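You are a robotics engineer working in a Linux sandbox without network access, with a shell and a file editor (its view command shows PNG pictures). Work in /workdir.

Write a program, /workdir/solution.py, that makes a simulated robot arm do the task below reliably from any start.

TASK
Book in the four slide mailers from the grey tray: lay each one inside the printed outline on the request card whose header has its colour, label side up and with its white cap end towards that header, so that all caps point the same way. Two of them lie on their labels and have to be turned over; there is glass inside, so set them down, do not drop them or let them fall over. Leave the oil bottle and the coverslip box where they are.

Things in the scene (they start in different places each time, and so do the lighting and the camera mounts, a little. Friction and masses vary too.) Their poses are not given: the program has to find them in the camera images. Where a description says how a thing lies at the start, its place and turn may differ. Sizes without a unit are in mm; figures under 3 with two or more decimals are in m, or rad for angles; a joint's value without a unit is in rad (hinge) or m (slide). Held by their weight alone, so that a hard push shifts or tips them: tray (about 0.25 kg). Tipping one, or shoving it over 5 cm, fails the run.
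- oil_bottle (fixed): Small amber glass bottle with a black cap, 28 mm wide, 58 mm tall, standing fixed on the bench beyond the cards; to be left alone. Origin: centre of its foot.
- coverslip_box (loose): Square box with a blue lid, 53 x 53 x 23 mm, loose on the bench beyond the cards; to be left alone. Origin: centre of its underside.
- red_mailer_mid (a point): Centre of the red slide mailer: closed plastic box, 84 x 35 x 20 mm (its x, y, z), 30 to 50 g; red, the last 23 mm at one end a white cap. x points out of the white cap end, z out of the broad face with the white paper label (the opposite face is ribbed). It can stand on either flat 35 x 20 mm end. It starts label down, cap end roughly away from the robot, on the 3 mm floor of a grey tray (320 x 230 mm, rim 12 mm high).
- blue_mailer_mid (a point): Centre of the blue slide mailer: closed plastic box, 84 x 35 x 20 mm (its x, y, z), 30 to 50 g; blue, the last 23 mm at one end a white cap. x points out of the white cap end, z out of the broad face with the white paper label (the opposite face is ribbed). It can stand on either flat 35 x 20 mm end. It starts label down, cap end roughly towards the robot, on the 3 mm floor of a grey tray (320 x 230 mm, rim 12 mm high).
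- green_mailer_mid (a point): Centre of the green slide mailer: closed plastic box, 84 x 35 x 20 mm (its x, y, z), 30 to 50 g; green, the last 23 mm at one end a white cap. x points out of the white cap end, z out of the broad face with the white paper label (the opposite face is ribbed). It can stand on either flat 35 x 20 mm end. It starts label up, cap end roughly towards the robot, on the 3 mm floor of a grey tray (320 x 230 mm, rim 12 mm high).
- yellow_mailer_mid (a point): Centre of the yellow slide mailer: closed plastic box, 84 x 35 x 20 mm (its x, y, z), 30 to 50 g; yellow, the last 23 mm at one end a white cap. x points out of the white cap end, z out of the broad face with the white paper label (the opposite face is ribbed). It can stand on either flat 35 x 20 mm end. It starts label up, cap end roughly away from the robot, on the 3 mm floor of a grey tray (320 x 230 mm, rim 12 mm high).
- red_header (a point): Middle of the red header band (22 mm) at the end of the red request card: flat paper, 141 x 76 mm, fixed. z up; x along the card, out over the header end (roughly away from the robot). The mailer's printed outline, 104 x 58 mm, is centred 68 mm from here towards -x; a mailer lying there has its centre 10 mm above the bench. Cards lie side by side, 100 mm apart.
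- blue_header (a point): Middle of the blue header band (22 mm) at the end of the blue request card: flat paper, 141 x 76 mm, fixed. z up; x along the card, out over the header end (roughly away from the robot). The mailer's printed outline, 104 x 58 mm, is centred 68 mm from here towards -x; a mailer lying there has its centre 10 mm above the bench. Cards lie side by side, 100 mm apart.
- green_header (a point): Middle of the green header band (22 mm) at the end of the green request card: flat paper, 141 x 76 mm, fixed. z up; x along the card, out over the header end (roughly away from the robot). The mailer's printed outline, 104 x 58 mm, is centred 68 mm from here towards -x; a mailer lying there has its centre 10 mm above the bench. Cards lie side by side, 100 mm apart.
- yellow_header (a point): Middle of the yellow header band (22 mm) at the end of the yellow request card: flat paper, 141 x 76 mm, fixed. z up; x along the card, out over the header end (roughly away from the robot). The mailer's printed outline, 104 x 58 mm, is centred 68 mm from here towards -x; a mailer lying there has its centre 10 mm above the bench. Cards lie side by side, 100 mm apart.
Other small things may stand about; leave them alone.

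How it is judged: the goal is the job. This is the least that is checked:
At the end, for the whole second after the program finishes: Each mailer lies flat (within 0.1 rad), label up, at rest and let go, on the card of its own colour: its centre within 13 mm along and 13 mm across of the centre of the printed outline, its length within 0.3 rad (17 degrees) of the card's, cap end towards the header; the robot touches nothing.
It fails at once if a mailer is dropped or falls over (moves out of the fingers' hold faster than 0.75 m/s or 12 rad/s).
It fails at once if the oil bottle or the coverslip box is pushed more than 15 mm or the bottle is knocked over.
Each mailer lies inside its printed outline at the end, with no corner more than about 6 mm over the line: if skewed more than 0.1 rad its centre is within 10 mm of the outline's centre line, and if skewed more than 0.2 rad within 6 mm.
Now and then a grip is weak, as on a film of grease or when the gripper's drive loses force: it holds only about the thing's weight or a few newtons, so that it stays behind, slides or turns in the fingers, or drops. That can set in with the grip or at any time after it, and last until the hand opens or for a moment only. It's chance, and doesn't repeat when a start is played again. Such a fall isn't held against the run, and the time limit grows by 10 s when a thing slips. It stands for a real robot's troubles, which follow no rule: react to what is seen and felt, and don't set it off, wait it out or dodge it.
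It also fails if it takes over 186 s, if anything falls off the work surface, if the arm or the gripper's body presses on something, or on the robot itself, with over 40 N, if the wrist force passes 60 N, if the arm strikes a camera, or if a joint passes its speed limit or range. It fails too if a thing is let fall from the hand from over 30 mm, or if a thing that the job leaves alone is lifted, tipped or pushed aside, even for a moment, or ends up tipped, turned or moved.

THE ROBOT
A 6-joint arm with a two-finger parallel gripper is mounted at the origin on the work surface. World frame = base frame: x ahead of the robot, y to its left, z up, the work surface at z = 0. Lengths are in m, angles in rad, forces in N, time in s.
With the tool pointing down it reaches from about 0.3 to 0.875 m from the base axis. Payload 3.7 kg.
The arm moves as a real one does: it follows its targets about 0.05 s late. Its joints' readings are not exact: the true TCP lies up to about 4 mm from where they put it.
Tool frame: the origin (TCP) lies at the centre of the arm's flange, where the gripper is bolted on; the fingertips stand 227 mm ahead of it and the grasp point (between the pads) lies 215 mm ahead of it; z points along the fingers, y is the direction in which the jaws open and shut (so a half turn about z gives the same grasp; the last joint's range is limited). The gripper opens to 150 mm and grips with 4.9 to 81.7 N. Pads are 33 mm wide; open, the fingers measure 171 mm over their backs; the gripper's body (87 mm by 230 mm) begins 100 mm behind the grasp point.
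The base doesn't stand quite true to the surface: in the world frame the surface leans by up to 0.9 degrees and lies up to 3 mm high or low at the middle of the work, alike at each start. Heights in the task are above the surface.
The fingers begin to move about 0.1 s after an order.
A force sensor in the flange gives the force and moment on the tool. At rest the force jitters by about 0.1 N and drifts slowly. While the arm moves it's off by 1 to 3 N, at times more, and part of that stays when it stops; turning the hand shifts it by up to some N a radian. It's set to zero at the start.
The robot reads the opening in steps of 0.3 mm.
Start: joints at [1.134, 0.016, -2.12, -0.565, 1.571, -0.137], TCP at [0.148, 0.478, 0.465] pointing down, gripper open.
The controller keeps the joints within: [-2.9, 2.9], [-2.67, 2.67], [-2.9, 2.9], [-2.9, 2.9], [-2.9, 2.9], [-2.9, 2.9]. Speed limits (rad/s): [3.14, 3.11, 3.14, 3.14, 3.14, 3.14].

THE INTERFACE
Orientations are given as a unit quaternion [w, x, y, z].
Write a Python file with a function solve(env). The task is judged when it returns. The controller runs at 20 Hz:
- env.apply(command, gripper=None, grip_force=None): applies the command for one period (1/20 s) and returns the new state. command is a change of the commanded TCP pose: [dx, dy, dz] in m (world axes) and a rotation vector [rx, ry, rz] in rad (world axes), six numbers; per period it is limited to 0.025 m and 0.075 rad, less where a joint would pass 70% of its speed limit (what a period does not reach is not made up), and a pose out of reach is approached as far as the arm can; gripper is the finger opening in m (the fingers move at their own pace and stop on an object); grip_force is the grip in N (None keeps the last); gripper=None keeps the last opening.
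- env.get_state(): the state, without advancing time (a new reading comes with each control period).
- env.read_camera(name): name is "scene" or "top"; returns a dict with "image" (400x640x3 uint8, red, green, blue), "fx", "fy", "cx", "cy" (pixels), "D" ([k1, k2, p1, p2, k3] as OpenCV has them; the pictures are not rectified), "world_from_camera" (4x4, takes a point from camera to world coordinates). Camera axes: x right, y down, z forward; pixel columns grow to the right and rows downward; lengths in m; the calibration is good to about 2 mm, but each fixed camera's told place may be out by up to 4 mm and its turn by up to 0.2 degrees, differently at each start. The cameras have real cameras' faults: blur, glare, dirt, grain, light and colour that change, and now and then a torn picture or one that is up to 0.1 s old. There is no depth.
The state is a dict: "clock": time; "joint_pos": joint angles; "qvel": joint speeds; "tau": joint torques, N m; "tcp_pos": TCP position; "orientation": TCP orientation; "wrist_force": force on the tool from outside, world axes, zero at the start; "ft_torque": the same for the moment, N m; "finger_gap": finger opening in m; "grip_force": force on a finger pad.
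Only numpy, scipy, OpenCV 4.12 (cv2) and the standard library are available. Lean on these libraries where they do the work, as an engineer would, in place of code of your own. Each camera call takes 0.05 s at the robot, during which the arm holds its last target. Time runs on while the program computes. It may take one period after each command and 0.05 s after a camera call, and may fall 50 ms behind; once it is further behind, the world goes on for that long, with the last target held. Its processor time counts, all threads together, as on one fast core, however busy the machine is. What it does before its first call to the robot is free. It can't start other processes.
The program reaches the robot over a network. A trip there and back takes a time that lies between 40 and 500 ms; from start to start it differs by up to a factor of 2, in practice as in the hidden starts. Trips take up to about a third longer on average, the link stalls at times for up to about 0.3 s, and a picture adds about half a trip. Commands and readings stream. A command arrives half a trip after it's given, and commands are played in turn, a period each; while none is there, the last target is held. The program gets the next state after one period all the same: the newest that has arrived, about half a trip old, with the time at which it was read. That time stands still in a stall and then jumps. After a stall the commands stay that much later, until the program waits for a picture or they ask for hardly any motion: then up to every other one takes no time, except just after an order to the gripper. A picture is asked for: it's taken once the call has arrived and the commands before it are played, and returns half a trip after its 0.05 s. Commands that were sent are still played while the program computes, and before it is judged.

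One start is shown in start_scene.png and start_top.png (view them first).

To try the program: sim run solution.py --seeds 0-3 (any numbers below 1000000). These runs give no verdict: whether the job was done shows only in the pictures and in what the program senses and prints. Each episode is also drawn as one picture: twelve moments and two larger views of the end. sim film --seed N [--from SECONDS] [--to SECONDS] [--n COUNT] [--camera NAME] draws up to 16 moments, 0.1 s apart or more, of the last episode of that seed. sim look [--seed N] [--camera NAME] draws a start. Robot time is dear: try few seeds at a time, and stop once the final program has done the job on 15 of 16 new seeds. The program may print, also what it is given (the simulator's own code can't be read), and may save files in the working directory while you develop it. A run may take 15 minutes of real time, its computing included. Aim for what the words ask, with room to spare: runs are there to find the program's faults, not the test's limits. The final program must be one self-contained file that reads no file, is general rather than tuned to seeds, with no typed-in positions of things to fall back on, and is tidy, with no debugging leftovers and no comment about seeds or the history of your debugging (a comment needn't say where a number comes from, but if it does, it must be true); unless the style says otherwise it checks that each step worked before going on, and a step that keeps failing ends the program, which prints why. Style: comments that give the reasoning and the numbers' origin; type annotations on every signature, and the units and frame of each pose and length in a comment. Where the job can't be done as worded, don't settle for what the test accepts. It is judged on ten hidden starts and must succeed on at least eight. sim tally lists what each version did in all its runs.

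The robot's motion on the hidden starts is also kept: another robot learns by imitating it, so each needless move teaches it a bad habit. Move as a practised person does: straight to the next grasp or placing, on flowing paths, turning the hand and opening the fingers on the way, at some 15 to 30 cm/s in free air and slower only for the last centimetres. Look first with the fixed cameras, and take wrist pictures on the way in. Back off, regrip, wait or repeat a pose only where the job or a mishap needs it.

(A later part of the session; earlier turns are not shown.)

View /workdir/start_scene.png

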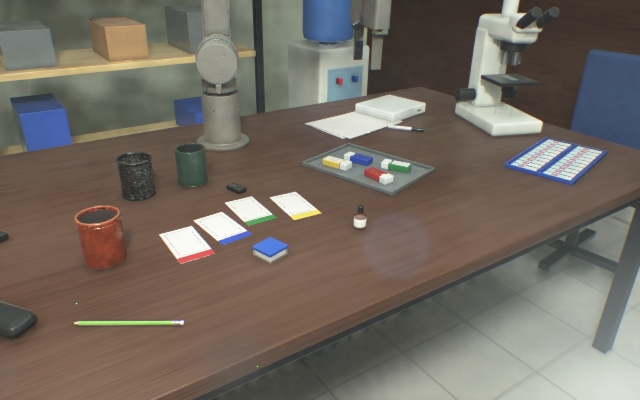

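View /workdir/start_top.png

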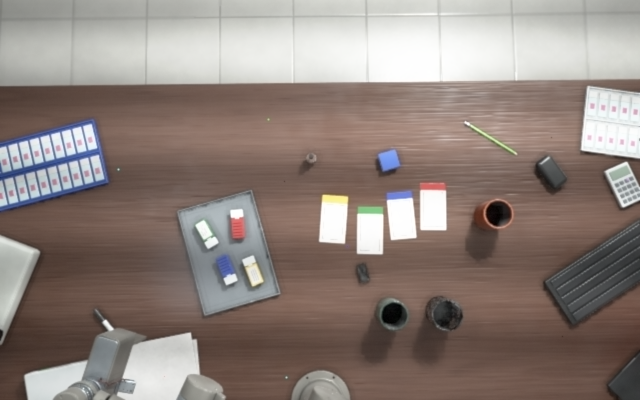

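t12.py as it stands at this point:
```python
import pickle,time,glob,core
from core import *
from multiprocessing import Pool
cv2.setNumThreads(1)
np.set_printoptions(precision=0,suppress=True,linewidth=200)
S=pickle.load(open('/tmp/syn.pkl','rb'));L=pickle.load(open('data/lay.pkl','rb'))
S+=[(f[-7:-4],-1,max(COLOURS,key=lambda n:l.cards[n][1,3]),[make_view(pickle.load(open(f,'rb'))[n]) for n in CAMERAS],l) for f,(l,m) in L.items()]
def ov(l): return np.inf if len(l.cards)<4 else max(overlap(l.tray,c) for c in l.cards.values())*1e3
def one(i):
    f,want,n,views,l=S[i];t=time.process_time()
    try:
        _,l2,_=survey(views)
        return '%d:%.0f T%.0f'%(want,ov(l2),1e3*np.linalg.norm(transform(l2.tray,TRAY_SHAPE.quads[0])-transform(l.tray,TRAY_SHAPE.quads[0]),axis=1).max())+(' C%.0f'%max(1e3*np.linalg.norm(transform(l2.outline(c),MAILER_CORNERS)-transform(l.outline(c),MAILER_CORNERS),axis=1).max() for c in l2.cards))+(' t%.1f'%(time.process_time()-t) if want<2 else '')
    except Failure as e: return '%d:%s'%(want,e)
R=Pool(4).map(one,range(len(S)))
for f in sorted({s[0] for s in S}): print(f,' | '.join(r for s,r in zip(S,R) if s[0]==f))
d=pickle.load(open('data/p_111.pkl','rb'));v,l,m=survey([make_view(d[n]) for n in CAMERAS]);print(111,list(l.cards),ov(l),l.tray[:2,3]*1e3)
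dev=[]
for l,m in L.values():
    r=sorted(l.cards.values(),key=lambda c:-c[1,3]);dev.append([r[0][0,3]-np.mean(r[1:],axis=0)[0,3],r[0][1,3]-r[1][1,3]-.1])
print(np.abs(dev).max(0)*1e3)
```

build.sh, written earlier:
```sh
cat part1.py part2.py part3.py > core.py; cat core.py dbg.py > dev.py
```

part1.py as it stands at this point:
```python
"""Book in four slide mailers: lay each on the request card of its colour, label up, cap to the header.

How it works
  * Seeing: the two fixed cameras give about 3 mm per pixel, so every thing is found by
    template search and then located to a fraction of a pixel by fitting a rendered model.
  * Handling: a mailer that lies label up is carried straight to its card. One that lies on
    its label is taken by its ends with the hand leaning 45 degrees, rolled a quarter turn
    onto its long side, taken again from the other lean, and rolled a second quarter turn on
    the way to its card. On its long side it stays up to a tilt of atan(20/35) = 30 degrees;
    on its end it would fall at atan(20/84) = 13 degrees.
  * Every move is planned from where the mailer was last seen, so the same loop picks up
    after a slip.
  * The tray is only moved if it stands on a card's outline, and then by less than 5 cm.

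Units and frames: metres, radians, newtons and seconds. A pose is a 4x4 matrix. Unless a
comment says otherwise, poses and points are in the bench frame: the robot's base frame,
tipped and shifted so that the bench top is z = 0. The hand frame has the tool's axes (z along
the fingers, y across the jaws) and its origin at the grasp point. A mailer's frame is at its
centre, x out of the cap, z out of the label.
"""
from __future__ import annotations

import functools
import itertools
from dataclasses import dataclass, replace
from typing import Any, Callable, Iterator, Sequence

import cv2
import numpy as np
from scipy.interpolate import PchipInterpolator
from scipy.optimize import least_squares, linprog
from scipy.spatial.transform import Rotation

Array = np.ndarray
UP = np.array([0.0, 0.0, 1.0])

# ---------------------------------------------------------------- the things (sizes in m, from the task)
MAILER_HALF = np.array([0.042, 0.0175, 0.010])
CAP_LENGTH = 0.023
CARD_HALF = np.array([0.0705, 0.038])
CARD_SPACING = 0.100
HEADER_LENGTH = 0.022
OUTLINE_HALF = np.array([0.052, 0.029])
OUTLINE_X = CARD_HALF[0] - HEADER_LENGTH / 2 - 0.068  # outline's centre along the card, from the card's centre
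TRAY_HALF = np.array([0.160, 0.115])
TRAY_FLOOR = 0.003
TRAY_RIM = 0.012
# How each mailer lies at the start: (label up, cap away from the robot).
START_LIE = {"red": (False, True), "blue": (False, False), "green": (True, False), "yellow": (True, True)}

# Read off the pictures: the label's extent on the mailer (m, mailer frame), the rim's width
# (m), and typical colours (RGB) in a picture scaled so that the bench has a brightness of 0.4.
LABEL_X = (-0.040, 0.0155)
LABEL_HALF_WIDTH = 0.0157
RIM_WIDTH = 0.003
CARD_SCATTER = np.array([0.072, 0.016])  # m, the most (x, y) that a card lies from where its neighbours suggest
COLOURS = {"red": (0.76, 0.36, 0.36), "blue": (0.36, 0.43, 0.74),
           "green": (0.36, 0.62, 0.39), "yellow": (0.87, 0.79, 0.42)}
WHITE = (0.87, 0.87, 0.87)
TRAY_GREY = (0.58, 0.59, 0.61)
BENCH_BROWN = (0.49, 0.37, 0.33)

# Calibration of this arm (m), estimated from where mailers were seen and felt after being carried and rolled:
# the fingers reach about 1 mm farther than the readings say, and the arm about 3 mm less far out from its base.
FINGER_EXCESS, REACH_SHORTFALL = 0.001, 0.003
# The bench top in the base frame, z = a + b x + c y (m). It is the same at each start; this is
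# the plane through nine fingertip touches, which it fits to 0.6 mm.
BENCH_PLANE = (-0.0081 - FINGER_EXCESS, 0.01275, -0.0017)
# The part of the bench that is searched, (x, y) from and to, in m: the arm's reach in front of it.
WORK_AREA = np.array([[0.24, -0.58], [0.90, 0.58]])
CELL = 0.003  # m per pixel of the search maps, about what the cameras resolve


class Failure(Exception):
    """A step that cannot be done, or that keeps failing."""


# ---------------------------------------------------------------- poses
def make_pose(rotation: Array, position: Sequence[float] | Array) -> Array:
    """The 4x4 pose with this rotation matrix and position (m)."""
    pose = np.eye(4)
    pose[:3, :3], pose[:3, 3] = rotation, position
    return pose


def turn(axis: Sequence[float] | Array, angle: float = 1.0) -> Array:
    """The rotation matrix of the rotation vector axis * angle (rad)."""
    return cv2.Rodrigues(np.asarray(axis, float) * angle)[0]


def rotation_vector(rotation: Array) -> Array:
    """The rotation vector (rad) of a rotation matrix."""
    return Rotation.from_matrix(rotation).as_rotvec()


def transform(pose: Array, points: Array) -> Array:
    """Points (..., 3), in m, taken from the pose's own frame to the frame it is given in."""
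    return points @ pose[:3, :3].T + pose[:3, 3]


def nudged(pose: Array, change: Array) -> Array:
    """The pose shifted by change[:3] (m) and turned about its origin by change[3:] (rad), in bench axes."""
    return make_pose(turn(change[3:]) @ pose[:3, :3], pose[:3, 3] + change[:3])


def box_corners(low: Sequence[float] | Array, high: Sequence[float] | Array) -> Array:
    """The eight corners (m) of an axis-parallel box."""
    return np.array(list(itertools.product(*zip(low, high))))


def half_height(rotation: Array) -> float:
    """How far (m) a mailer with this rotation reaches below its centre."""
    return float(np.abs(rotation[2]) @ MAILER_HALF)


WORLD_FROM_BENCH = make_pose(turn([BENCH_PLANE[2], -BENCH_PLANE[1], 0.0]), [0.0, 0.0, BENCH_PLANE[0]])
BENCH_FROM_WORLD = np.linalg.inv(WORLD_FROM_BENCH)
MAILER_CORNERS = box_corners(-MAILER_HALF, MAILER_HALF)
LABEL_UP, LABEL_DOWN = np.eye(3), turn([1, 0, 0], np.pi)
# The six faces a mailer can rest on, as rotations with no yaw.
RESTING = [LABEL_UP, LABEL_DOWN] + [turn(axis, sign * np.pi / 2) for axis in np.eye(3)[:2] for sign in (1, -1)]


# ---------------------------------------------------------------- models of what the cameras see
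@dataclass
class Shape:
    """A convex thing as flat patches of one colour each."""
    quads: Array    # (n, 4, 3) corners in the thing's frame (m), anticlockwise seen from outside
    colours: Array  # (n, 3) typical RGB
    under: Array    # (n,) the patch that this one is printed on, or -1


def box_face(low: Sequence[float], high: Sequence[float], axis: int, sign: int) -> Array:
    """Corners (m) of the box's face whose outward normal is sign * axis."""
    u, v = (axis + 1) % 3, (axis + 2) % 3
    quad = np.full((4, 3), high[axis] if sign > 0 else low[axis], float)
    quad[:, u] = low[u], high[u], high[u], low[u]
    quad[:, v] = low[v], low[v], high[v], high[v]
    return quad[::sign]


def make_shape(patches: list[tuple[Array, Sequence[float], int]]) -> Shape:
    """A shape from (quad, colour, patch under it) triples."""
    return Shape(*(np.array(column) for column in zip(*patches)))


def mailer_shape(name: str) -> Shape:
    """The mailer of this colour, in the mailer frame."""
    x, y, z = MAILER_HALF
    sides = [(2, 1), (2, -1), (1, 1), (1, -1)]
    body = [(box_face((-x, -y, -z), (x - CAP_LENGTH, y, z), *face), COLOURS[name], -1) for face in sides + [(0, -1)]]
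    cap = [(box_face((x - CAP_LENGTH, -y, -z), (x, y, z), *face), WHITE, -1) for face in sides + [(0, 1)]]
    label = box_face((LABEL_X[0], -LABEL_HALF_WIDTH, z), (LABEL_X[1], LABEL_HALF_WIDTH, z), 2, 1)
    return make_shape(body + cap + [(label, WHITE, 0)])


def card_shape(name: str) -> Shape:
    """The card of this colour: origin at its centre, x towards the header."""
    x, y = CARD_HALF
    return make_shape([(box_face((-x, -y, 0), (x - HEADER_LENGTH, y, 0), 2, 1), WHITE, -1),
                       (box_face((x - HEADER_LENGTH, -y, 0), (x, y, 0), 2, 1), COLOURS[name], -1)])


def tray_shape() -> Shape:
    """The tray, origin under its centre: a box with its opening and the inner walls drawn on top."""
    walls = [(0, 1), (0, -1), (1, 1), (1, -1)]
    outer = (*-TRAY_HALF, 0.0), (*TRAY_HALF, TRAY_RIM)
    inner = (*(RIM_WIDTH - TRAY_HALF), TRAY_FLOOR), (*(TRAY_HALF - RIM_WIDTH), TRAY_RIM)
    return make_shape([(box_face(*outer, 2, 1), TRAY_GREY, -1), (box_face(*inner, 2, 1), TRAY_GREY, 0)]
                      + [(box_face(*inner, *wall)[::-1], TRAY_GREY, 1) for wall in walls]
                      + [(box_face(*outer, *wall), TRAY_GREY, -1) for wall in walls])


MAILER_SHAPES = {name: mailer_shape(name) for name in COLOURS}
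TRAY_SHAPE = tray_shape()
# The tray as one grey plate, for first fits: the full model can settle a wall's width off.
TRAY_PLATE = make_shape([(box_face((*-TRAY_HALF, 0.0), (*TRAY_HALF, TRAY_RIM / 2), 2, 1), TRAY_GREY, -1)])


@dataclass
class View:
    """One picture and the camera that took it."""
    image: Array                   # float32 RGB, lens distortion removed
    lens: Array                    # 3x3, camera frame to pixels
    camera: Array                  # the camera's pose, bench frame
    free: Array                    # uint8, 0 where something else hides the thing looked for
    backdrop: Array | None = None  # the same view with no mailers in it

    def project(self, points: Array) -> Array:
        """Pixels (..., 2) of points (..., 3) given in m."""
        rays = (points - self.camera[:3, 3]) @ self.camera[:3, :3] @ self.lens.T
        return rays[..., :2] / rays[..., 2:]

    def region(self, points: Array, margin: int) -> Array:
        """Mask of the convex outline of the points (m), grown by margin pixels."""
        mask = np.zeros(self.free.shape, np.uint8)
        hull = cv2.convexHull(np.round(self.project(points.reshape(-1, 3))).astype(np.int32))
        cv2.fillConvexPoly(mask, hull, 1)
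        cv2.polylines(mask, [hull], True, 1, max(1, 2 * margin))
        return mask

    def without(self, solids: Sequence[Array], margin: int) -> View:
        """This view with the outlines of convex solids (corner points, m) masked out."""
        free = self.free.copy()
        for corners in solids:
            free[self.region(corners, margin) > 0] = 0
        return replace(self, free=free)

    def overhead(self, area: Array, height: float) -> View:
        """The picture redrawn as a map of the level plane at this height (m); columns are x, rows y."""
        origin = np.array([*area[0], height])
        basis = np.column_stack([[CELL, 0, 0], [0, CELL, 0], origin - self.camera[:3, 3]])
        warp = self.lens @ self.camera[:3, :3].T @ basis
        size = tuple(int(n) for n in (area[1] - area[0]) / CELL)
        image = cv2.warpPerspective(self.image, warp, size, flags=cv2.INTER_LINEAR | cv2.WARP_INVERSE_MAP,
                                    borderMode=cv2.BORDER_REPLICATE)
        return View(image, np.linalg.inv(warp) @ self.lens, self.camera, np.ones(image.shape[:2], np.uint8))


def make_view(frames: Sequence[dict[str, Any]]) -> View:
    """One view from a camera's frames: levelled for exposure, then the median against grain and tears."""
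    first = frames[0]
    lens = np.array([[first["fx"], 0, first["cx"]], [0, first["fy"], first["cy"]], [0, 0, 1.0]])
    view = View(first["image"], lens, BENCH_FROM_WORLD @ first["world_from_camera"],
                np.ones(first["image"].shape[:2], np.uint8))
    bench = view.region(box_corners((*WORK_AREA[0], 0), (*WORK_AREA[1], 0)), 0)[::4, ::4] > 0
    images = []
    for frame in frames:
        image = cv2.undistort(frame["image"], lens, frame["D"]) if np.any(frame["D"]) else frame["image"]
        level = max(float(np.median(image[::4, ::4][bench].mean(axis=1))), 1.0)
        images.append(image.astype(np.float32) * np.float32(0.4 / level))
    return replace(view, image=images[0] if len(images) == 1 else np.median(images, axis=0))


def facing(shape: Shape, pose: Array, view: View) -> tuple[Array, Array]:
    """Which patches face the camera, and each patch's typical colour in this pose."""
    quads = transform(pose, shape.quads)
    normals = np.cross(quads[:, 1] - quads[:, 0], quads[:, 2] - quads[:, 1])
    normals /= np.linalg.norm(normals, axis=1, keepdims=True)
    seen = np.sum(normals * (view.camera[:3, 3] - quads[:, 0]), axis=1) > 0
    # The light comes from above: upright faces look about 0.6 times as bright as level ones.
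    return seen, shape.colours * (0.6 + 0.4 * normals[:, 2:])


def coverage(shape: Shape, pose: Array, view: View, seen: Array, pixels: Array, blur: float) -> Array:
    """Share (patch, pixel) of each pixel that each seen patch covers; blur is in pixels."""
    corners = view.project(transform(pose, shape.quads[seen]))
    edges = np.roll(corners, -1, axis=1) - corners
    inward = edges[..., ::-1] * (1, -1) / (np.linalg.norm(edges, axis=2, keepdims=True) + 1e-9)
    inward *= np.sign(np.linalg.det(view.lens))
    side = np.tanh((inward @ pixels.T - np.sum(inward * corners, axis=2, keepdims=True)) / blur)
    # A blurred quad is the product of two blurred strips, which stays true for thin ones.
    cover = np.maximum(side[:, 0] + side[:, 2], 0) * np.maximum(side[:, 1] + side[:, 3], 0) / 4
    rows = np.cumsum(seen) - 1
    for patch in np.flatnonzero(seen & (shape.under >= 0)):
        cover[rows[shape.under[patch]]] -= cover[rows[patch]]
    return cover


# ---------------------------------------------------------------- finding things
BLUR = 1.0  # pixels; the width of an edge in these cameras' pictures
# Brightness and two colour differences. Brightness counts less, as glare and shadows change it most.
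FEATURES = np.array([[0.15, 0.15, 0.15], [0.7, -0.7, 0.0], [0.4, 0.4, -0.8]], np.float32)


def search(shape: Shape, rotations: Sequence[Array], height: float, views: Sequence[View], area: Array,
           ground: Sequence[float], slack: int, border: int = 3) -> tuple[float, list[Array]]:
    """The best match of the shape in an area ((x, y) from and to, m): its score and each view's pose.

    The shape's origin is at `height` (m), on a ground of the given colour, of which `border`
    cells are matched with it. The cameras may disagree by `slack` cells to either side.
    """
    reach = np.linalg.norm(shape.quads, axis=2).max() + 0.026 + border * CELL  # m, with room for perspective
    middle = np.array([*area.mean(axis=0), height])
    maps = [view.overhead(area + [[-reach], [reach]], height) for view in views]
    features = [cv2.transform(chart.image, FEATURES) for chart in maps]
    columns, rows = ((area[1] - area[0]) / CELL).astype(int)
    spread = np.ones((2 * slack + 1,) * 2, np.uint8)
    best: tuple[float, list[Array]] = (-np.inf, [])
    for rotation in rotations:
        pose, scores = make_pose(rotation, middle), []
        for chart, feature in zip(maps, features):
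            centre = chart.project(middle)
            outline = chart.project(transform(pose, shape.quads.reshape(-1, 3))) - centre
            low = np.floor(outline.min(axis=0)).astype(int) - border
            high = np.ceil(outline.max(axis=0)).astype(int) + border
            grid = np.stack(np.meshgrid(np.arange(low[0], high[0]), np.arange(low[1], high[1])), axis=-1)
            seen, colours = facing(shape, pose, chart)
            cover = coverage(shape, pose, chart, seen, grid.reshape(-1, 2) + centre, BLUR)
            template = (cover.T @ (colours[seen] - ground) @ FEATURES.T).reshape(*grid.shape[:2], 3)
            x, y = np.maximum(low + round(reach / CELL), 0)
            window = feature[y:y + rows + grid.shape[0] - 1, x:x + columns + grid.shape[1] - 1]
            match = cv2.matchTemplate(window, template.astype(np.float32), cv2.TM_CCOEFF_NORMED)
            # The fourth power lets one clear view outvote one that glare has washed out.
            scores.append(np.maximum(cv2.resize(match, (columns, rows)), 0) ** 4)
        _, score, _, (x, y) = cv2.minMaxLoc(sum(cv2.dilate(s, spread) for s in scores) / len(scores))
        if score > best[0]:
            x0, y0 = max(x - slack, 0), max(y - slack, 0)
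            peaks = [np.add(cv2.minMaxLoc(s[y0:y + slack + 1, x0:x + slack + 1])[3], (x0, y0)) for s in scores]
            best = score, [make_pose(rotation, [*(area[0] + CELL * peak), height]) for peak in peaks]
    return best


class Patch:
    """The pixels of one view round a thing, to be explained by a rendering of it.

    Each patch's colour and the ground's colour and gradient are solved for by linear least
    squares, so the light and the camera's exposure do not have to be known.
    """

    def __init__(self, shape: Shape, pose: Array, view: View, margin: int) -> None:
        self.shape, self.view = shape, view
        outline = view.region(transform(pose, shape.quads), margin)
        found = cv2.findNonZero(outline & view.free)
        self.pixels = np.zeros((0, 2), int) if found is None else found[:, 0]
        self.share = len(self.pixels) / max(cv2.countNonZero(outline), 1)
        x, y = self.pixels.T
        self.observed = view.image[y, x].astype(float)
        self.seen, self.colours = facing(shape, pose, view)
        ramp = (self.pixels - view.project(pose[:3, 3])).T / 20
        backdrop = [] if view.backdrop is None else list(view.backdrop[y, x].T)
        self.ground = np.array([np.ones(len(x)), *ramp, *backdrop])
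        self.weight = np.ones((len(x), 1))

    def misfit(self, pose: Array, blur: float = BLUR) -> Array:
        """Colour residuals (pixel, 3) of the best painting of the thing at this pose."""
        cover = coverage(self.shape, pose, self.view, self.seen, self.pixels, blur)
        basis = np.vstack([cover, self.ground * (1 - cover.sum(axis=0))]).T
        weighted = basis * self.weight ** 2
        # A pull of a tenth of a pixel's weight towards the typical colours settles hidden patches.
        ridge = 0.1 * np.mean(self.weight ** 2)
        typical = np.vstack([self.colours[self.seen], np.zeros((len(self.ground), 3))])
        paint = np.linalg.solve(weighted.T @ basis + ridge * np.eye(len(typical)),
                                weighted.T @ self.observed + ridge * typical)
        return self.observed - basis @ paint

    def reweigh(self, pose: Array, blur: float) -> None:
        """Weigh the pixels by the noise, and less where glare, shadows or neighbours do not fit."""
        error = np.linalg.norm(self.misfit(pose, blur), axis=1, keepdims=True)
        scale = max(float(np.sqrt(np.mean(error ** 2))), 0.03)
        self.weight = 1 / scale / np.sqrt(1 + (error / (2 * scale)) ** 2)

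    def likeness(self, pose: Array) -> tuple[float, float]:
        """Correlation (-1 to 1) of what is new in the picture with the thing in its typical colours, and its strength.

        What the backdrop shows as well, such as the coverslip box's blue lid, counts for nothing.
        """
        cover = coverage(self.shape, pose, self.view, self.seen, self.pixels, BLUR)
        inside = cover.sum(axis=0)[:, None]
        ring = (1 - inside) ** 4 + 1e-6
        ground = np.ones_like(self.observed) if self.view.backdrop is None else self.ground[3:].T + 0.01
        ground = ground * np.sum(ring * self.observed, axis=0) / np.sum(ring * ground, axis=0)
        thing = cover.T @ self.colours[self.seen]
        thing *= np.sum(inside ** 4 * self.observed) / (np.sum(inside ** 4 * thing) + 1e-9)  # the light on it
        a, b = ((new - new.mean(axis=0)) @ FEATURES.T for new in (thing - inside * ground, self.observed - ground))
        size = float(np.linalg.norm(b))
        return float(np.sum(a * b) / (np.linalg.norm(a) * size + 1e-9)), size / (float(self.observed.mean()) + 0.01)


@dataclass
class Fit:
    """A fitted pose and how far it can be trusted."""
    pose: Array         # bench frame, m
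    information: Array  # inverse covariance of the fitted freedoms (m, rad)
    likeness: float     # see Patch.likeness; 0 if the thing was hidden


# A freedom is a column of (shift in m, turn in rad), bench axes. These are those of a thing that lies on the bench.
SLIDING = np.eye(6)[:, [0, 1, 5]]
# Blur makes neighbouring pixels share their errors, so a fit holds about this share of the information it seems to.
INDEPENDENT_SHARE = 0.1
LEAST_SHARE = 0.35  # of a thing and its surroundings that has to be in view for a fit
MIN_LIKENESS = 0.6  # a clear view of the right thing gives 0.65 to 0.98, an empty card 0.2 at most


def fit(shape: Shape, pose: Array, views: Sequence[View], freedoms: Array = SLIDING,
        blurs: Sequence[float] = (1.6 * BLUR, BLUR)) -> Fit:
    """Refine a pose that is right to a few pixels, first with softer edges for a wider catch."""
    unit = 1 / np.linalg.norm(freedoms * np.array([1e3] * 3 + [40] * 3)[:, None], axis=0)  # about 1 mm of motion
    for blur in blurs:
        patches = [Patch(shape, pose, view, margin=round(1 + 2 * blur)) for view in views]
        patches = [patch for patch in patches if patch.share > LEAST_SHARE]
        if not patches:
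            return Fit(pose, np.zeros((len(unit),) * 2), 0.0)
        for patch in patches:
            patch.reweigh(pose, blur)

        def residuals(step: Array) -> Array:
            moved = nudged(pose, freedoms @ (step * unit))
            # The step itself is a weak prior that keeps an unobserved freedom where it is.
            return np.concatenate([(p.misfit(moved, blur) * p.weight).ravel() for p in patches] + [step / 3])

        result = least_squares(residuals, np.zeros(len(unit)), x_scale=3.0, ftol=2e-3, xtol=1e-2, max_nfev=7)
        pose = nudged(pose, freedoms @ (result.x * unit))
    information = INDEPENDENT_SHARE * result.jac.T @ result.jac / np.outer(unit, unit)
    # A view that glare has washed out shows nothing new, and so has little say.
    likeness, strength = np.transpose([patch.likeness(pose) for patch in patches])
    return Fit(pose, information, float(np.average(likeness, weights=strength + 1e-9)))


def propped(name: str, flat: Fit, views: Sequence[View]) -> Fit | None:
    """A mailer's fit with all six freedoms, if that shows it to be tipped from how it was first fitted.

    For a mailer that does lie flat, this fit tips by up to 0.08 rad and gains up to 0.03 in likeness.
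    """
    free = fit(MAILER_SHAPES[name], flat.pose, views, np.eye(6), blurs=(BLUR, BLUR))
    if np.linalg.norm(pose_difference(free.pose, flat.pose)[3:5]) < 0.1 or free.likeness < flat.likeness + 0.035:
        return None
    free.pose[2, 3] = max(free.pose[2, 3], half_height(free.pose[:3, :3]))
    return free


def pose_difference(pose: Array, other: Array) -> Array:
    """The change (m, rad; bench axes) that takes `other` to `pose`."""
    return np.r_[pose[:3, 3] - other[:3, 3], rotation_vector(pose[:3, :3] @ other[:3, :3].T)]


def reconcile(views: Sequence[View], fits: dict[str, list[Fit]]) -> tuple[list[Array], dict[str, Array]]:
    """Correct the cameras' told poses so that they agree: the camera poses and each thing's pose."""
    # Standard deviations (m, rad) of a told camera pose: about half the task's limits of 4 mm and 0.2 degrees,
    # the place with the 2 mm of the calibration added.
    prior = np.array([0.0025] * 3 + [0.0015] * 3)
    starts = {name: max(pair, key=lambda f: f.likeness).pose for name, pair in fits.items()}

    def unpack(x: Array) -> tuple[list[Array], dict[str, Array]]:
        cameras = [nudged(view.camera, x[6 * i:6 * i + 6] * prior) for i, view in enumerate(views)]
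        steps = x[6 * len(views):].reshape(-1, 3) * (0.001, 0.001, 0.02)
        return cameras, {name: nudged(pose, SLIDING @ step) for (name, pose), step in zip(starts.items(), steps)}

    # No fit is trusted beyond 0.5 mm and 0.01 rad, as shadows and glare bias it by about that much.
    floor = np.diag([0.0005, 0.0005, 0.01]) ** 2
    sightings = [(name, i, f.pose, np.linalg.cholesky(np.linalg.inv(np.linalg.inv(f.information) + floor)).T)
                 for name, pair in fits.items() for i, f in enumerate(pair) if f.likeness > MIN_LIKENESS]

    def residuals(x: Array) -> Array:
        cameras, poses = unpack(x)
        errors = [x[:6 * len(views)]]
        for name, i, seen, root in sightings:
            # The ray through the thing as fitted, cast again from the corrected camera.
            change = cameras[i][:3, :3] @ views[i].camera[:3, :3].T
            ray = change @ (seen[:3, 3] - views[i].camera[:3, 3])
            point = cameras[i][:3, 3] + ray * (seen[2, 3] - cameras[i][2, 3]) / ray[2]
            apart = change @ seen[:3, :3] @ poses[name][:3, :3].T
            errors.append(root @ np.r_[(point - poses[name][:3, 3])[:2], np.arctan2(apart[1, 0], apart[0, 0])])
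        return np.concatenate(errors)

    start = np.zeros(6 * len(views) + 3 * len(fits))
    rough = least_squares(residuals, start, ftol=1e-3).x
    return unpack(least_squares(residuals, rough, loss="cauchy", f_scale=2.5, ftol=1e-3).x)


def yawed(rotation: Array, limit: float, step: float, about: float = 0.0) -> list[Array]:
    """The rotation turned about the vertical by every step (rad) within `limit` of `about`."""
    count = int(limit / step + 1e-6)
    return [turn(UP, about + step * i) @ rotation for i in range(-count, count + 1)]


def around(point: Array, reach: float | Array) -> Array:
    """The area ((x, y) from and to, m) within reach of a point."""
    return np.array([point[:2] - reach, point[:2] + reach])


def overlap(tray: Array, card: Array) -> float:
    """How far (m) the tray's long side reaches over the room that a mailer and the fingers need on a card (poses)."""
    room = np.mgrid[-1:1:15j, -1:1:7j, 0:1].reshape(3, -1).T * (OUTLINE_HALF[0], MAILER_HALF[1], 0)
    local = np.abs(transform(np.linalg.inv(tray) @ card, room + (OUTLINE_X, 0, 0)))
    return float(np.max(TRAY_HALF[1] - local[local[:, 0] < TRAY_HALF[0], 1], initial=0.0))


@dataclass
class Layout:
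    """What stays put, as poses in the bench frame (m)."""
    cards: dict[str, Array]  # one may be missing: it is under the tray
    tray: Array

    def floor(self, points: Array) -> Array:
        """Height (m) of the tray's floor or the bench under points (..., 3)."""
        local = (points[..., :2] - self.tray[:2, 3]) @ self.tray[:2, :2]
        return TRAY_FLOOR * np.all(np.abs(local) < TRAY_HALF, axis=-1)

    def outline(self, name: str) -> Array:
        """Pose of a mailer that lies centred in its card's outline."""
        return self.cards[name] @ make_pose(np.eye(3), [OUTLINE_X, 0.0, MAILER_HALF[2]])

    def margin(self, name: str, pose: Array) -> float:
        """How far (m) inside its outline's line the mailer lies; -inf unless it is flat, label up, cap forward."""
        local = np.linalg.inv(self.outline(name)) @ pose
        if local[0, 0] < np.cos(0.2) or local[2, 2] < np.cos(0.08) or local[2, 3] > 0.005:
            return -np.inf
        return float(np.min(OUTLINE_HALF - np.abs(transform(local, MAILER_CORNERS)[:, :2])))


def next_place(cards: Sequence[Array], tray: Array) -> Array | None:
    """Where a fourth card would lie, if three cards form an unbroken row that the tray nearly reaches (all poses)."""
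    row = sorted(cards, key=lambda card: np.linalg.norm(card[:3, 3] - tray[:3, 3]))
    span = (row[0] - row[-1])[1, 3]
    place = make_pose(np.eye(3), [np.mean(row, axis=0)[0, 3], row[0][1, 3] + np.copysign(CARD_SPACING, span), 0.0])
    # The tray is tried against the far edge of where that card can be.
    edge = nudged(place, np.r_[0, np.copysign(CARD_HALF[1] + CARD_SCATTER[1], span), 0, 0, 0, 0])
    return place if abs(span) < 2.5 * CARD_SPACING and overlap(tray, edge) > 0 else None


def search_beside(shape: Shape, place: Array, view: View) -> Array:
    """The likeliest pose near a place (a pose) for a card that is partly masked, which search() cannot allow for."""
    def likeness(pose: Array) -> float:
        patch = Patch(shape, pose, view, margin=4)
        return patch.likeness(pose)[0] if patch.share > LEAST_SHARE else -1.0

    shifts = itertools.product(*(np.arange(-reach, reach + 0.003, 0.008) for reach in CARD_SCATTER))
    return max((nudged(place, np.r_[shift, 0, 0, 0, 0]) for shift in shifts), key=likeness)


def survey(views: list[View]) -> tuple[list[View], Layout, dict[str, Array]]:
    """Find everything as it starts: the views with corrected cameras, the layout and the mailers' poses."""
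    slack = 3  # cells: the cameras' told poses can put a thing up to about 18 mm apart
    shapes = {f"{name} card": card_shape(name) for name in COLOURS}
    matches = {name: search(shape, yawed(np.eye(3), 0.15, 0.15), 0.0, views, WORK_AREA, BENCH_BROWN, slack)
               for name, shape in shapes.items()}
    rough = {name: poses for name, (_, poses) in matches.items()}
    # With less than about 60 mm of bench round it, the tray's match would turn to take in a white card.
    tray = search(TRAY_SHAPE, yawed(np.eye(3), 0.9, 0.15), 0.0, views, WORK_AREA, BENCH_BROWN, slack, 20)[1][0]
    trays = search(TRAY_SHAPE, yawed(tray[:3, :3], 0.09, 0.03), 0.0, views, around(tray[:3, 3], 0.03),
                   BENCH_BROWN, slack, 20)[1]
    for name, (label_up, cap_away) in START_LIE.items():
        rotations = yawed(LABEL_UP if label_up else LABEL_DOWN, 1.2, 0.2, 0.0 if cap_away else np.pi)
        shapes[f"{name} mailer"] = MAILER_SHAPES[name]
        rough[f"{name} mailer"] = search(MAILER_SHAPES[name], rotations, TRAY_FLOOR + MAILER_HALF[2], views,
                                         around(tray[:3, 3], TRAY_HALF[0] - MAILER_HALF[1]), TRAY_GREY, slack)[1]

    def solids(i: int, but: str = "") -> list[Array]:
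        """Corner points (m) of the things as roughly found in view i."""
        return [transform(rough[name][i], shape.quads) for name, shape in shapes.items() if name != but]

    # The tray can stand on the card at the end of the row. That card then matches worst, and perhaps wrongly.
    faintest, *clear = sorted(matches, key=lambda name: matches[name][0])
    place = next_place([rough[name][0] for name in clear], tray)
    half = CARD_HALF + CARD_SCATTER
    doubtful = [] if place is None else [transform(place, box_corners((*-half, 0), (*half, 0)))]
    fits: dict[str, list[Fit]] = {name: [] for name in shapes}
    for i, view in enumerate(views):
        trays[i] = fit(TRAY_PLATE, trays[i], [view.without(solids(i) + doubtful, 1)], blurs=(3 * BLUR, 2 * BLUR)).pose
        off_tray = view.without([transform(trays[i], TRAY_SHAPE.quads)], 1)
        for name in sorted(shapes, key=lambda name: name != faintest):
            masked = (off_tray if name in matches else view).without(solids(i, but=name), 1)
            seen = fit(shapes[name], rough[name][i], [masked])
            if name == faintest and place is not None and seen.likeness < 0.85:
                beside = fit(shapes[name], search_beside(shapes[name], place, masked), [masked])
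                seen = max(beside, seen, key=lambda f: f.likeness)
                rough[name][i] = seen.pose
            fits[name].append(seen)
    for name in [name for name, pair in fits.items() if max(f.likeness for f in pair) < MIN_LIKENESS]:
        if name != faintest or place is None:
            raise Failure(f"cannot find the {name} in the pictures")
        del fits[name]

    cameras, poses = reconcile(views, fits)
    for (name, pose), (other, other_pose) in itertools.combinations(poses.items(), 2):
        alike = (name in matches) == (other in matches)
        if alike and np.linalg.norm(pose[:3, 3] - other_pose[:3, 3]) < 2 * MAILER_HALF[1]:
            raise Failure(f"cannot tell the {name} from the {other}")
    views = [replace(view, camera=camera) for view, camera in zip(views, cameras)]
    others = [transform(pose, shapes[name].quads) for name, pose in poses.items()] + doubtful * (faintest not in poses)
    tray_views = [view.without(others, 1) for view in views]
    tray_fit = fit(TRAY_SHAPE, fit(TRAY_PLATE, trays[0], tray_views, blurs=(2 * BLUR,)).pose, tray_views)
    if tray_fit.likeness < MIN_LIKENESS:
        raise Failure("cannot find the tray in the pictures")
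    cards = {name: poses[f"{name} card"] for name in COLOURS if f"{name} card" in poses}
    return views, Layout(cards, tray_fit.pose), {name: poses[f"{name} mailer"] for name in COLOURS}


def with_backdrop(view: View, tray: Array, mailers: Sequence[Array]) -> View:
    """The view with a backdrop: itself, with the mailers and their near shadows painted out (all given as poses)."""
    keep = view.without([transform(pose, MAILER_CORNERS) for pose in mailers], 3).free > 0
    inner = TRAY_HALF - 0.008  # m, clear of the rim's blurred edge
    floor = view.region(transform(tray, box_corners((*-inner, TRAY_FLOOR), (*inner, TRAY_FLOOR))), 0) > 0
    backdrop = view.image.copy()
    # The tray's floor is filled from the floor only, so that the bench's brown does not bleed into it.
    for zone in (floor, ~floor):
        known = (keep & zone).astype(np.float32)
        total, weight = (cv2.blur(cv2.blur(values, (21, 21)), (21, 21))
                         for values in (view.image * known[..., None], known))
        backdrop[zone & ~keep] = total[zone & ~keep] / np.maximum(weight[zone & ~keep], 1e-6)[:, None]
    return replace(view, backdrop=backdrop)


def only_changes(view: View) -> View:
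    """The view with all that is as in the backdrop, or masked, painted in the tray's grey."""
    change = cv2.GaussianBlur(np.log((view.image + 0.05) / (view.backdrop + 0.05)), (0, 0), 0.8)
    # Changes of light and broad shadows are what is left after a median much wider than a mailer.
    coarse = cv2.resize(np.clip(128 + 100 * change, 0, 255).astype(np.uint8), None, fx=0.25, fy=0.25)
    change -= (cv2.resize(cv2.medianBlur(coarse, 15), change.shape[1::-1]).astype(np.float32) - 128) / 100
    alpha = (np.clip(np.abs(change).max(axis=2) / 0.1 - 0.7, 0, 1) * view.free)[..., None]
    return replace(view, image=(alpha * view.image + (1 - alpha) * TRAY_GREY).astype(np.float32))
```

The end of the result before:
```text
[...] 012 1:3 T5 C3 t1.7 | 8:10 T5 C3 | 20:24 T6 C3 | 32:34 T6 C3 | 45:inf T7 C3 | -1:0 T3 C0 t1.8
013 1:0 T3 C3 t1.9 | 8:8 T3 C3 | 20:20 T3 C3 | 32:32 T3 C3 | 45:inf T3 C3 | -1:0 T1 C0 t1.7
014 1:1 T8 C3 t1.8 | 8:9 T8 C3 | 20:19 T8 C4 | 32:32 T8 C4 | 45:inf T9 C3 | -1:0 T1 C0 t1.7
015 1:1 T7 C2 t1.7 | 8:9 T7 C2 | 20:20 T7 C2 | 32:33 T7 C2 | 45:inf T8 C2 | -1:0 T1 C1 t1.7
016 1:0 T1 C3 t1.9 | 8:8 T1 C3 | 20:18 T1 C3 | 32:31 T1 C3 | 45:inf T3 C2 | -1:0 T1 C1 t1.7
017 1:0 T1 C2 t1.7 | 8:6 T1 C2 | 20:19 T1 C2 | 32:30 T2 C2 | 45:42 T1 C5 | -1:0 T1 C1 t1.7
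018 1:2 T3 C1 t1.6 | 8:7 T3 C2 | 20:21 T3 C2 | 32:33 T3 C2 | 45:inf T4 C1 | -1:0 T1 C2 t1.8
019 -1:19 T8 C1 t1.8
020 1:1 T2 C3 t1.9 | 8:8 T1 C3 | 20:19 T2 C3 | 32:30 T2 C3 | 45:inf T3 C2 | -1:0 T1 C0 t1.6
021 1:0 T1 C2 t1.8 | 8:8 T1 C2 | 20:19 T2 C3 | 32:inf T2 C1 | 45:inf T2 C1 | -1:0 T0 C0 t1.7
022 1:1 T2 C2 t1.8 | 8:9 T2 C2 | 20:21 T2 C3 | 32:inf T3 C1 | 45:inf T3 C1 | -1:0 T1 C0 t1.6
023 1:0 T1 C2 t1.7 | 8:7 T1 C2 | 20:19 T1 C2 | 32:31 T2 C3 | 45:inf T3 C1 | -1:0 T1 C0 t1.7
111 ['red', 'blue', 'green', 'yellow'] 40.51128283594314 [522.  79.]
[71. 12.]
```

```bash
cd /workdir; export OMP_NUM_THREADS=1 OPENBLAS_NUM_THREADS=1; python - <<'EOF'
s=open('part1.py').read()
def rep(a,b):
    global s
    assert s.count(a)==1,a
    s=s.replace(a,b)
i=s.index("# The tray as one grey plate");j=s.index("\n\n@dataclass\nclass View")
s=s[:i]+s[j:]
rep('''        trays[i] = fit(TRAY_PLATE, trays[i], [view.without(solids(i) + doubtful, 1)], blurs=(3 * BLUR, 2 * BLUR)).pose
        off_tray = view.without([transform(trays[i], TRAY_SHAPE.quads)], 1)
''','''        tray = fit(TRAY_SHAPE, trays[i], [view.without(solids(i) + doubtful, 1)], blurs=(3 * BLUR, BLUR)).pose
        off_tray = view.without([transform(tray, TRAY_SHAPE.quads)], 1)
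''')
rep('''    tray_views = [view.without(others, 1) for view in views]
    tray_fit = fit(TRAY_SHAPE, fit(TRAY_PLATE, trays[0], tray_views, blurs=(2 * BLUR,)).pose, tray_views)
''','''    tray_fit = fit_tray(trays, [view.without(others, 1) for view in views])
''')
rep('''def survey(''','''def fit_tray(starts: Sequence[Array], views: Sequence[View]) -> Fit:
    """The best of the tray's fits from several poses, as a fit can settle a wall's width off."""
    fits = [fit(TRAY_SHAPE, pose, views, blurs=(2 * BLUR, BLUR)) for pose in starts]
    patches = [Patch(TRAY_SHAPE, fits[0].pose, view, margin=6) for view in views]

    def misfit(pose: Array) -> float:
        return sum(float(np.log(np.mean(patch.misfit(pose) ** 2))) for patch in patches)

    best = min(fits, key=lambda f: misfit(f.pose))
    # Look a wall's width (6 mm, with its shadow) to each side for a better start.
    shifts = best.pose[:3, :2] @ np.array([[1, -1, 0, 0], [0, 0, 1, -1]]) * 0.006
    start = min((nudged(best.pose, np.r_[shift, 0, 0, 0]) for shift in shifts.T), key=misfit)
    return min(best, fit(TRAY_SHAPE, start, views, blurs=(BLUR,)), key=lambda f: misfit(f.pose))


def survey(''')
open('part1.py','w').write(s)
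EOF
sh build.sh; python t12.py
```

```text
000 1:0 T4 C2 t2.2 | 8:4 T3 C2 | 20:17 T4 C2 | 32:29 T3 C2 | 45:39 T2 C6 | -1:0 T1 C0 t1.7
001 1:3 T0 C0 t2.0 | 8:11 T1 C0 | 20:21 T1 C1 | 32:33 T1 C1 | 45:inf T1 C1 | -1:0 T1 C1 t1.7
002 1:1 T3 C4 t1.9 | 8:6 T3 C4 | 20:18 T3 C4 | 32:29 T3 C6 | 45:inf T4 C4 | -1:0 T1 C1 t2.0
003 1:0 T1 C2 t2.0 | 8:8 T2 C2 | 20:20 T1 C2 | 32:inf T2 C1 | 45:inf T2 C1 | -1:0 T1 C0 t1.8
004 1:0 T1 C4 t2.0 | 8:7 T2 C4 | 20:20 T2 C4 | 32:inf T3 C3 | 45:inf T4 C3 | -1:0 T1 C1 t1.9
005 1:0 T2 C2 t1.9 | 8:4 T2 C2 | 20:17 T2 C2 | 32:28 T2 C3 | 45:inf T2 C1 | -1:0 T1 C0 t2.0
006 1:1 T1 C2 t2.0 | 8:7 T1 C2 | 20:20 T1 C3 | 32:31 T1 C3 | 45:inf T3 C2 | -1:0 T1 C0 t1.9
007 1:1 T3 C2 t2.0 | 8:8 T1 C2 | 20:20 T1 C2 | 32:31 T1 C2 | 45:45 T1 C2 | -1:0 T1 C1 t1.9
008 1:2 T1 C1 t1.9 | 8:8 T1 C1 | 20:20 T1 C1 | 32:32 T1 C1 | 45:inf T1 C0 | -1:0 T1 C0 t1.9
009 1:0 T2 C4 t2.0 | 8:7 T3 C4 | 20:18 T2 C4 | 32:30 T1 C3 | 45:inf T0 C1 | -1:0 T1 C0 t1.7
010 1:1 T2 C3 t1.9 | 8:8 T3 C3 | 20:21 T2 C2 | 32:32 T3 C3 | 45:inf T3 C2 | -1:0 T1 C1 t1.8
011 1:0 T1 C4 t1.9 | 8:8 T2 C4 | 20:20 T2 C4 | 32:31 T2 C4 | 45:inf T3 C2 | -1:0 T1 C1 t1.9
012 1:2 T4 C3 t2.0 | 8:9 T5 C3 | 20:24 T6 C3 | 32:34 T6 C3 | 45:45 T6 C5 | -1:0 T4 C0 t1.9
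013 1:0 T3 C3 t1.7 | 8:8 T3 C3 | 20:20 T4 C3 | 32:32 T3 C3 | 45:42 T3 C4 | -1:0 T0 C0 t2.0
014 1:1 T7 C3 t2.0 | 8:8 T7 C3 | 20:19 T8 C4 | 32:32 T8 C4 | 45:inf T10 C3 | -1:0 T1 C0 t1.9
015 1:1 T7 C2 t1.9 | 8:9 T7 C2 | 20:20 T7 C2 | 32:33 T7 C2 | 45:inf T8 C2 | -1:0 T0 C1 t1.9
016 1:0 T1 C3 t2.0 | 8:8 T1 C3 | 20:18 T2 C3 | 32:31 T2 C3 | 45:inf T3 C2 | -1:0 T1 C1 t2.0
017 1:0 T1 C2 t2.0 | 8:6 T1 C2 | 20:18 T1 C2 | 32:29 T2 C3 | 45:44 T1 C3 | -1:0 T1 C1 t1.9
018 1:1 T3 C1 t2.2 | 8:7 T2 C1 | 20:21 T3 C2 | 32:33 T3 C2 | 45:inf T3 C1 | -1:0 T1 C2 t1.7
019 -1:20 T8 C1 t2.0
020 1:1 T2 C3 t1.9 | 8:8 T1 C3 | 20:19 T2 C3 | 32:30 T2 C4 | 45:inf T3 C2 | -1:0 T0 C0 t1.9
021 1:0 T1 C2 t2.0 | 8:8 T1 C2 | 20:19 T1 C3 | 32:inf T2 C1 | 45:inf T2 C1 | -1:0 T1 C0 t2.0
022 1:1 T2 C2 t2.1 | 8:9 T2 C2 | 20:21 T2 C2 | 32:inf T3 C1 | 45:inf T4 C2 | -1:0 T1 C0 t1.9
023 1:1 T1 C2 t1.9 | 8:7 T1 C2 | 20:19 T2 C2 | 32:31 T2 C3 | 45:43 T2 C3 | -1:0 T0 C0 t1.9
111 ['red', 'blue', 'green', 'yellow'] 40.11463872843916 [522.  79.]
[71. 12.]
```

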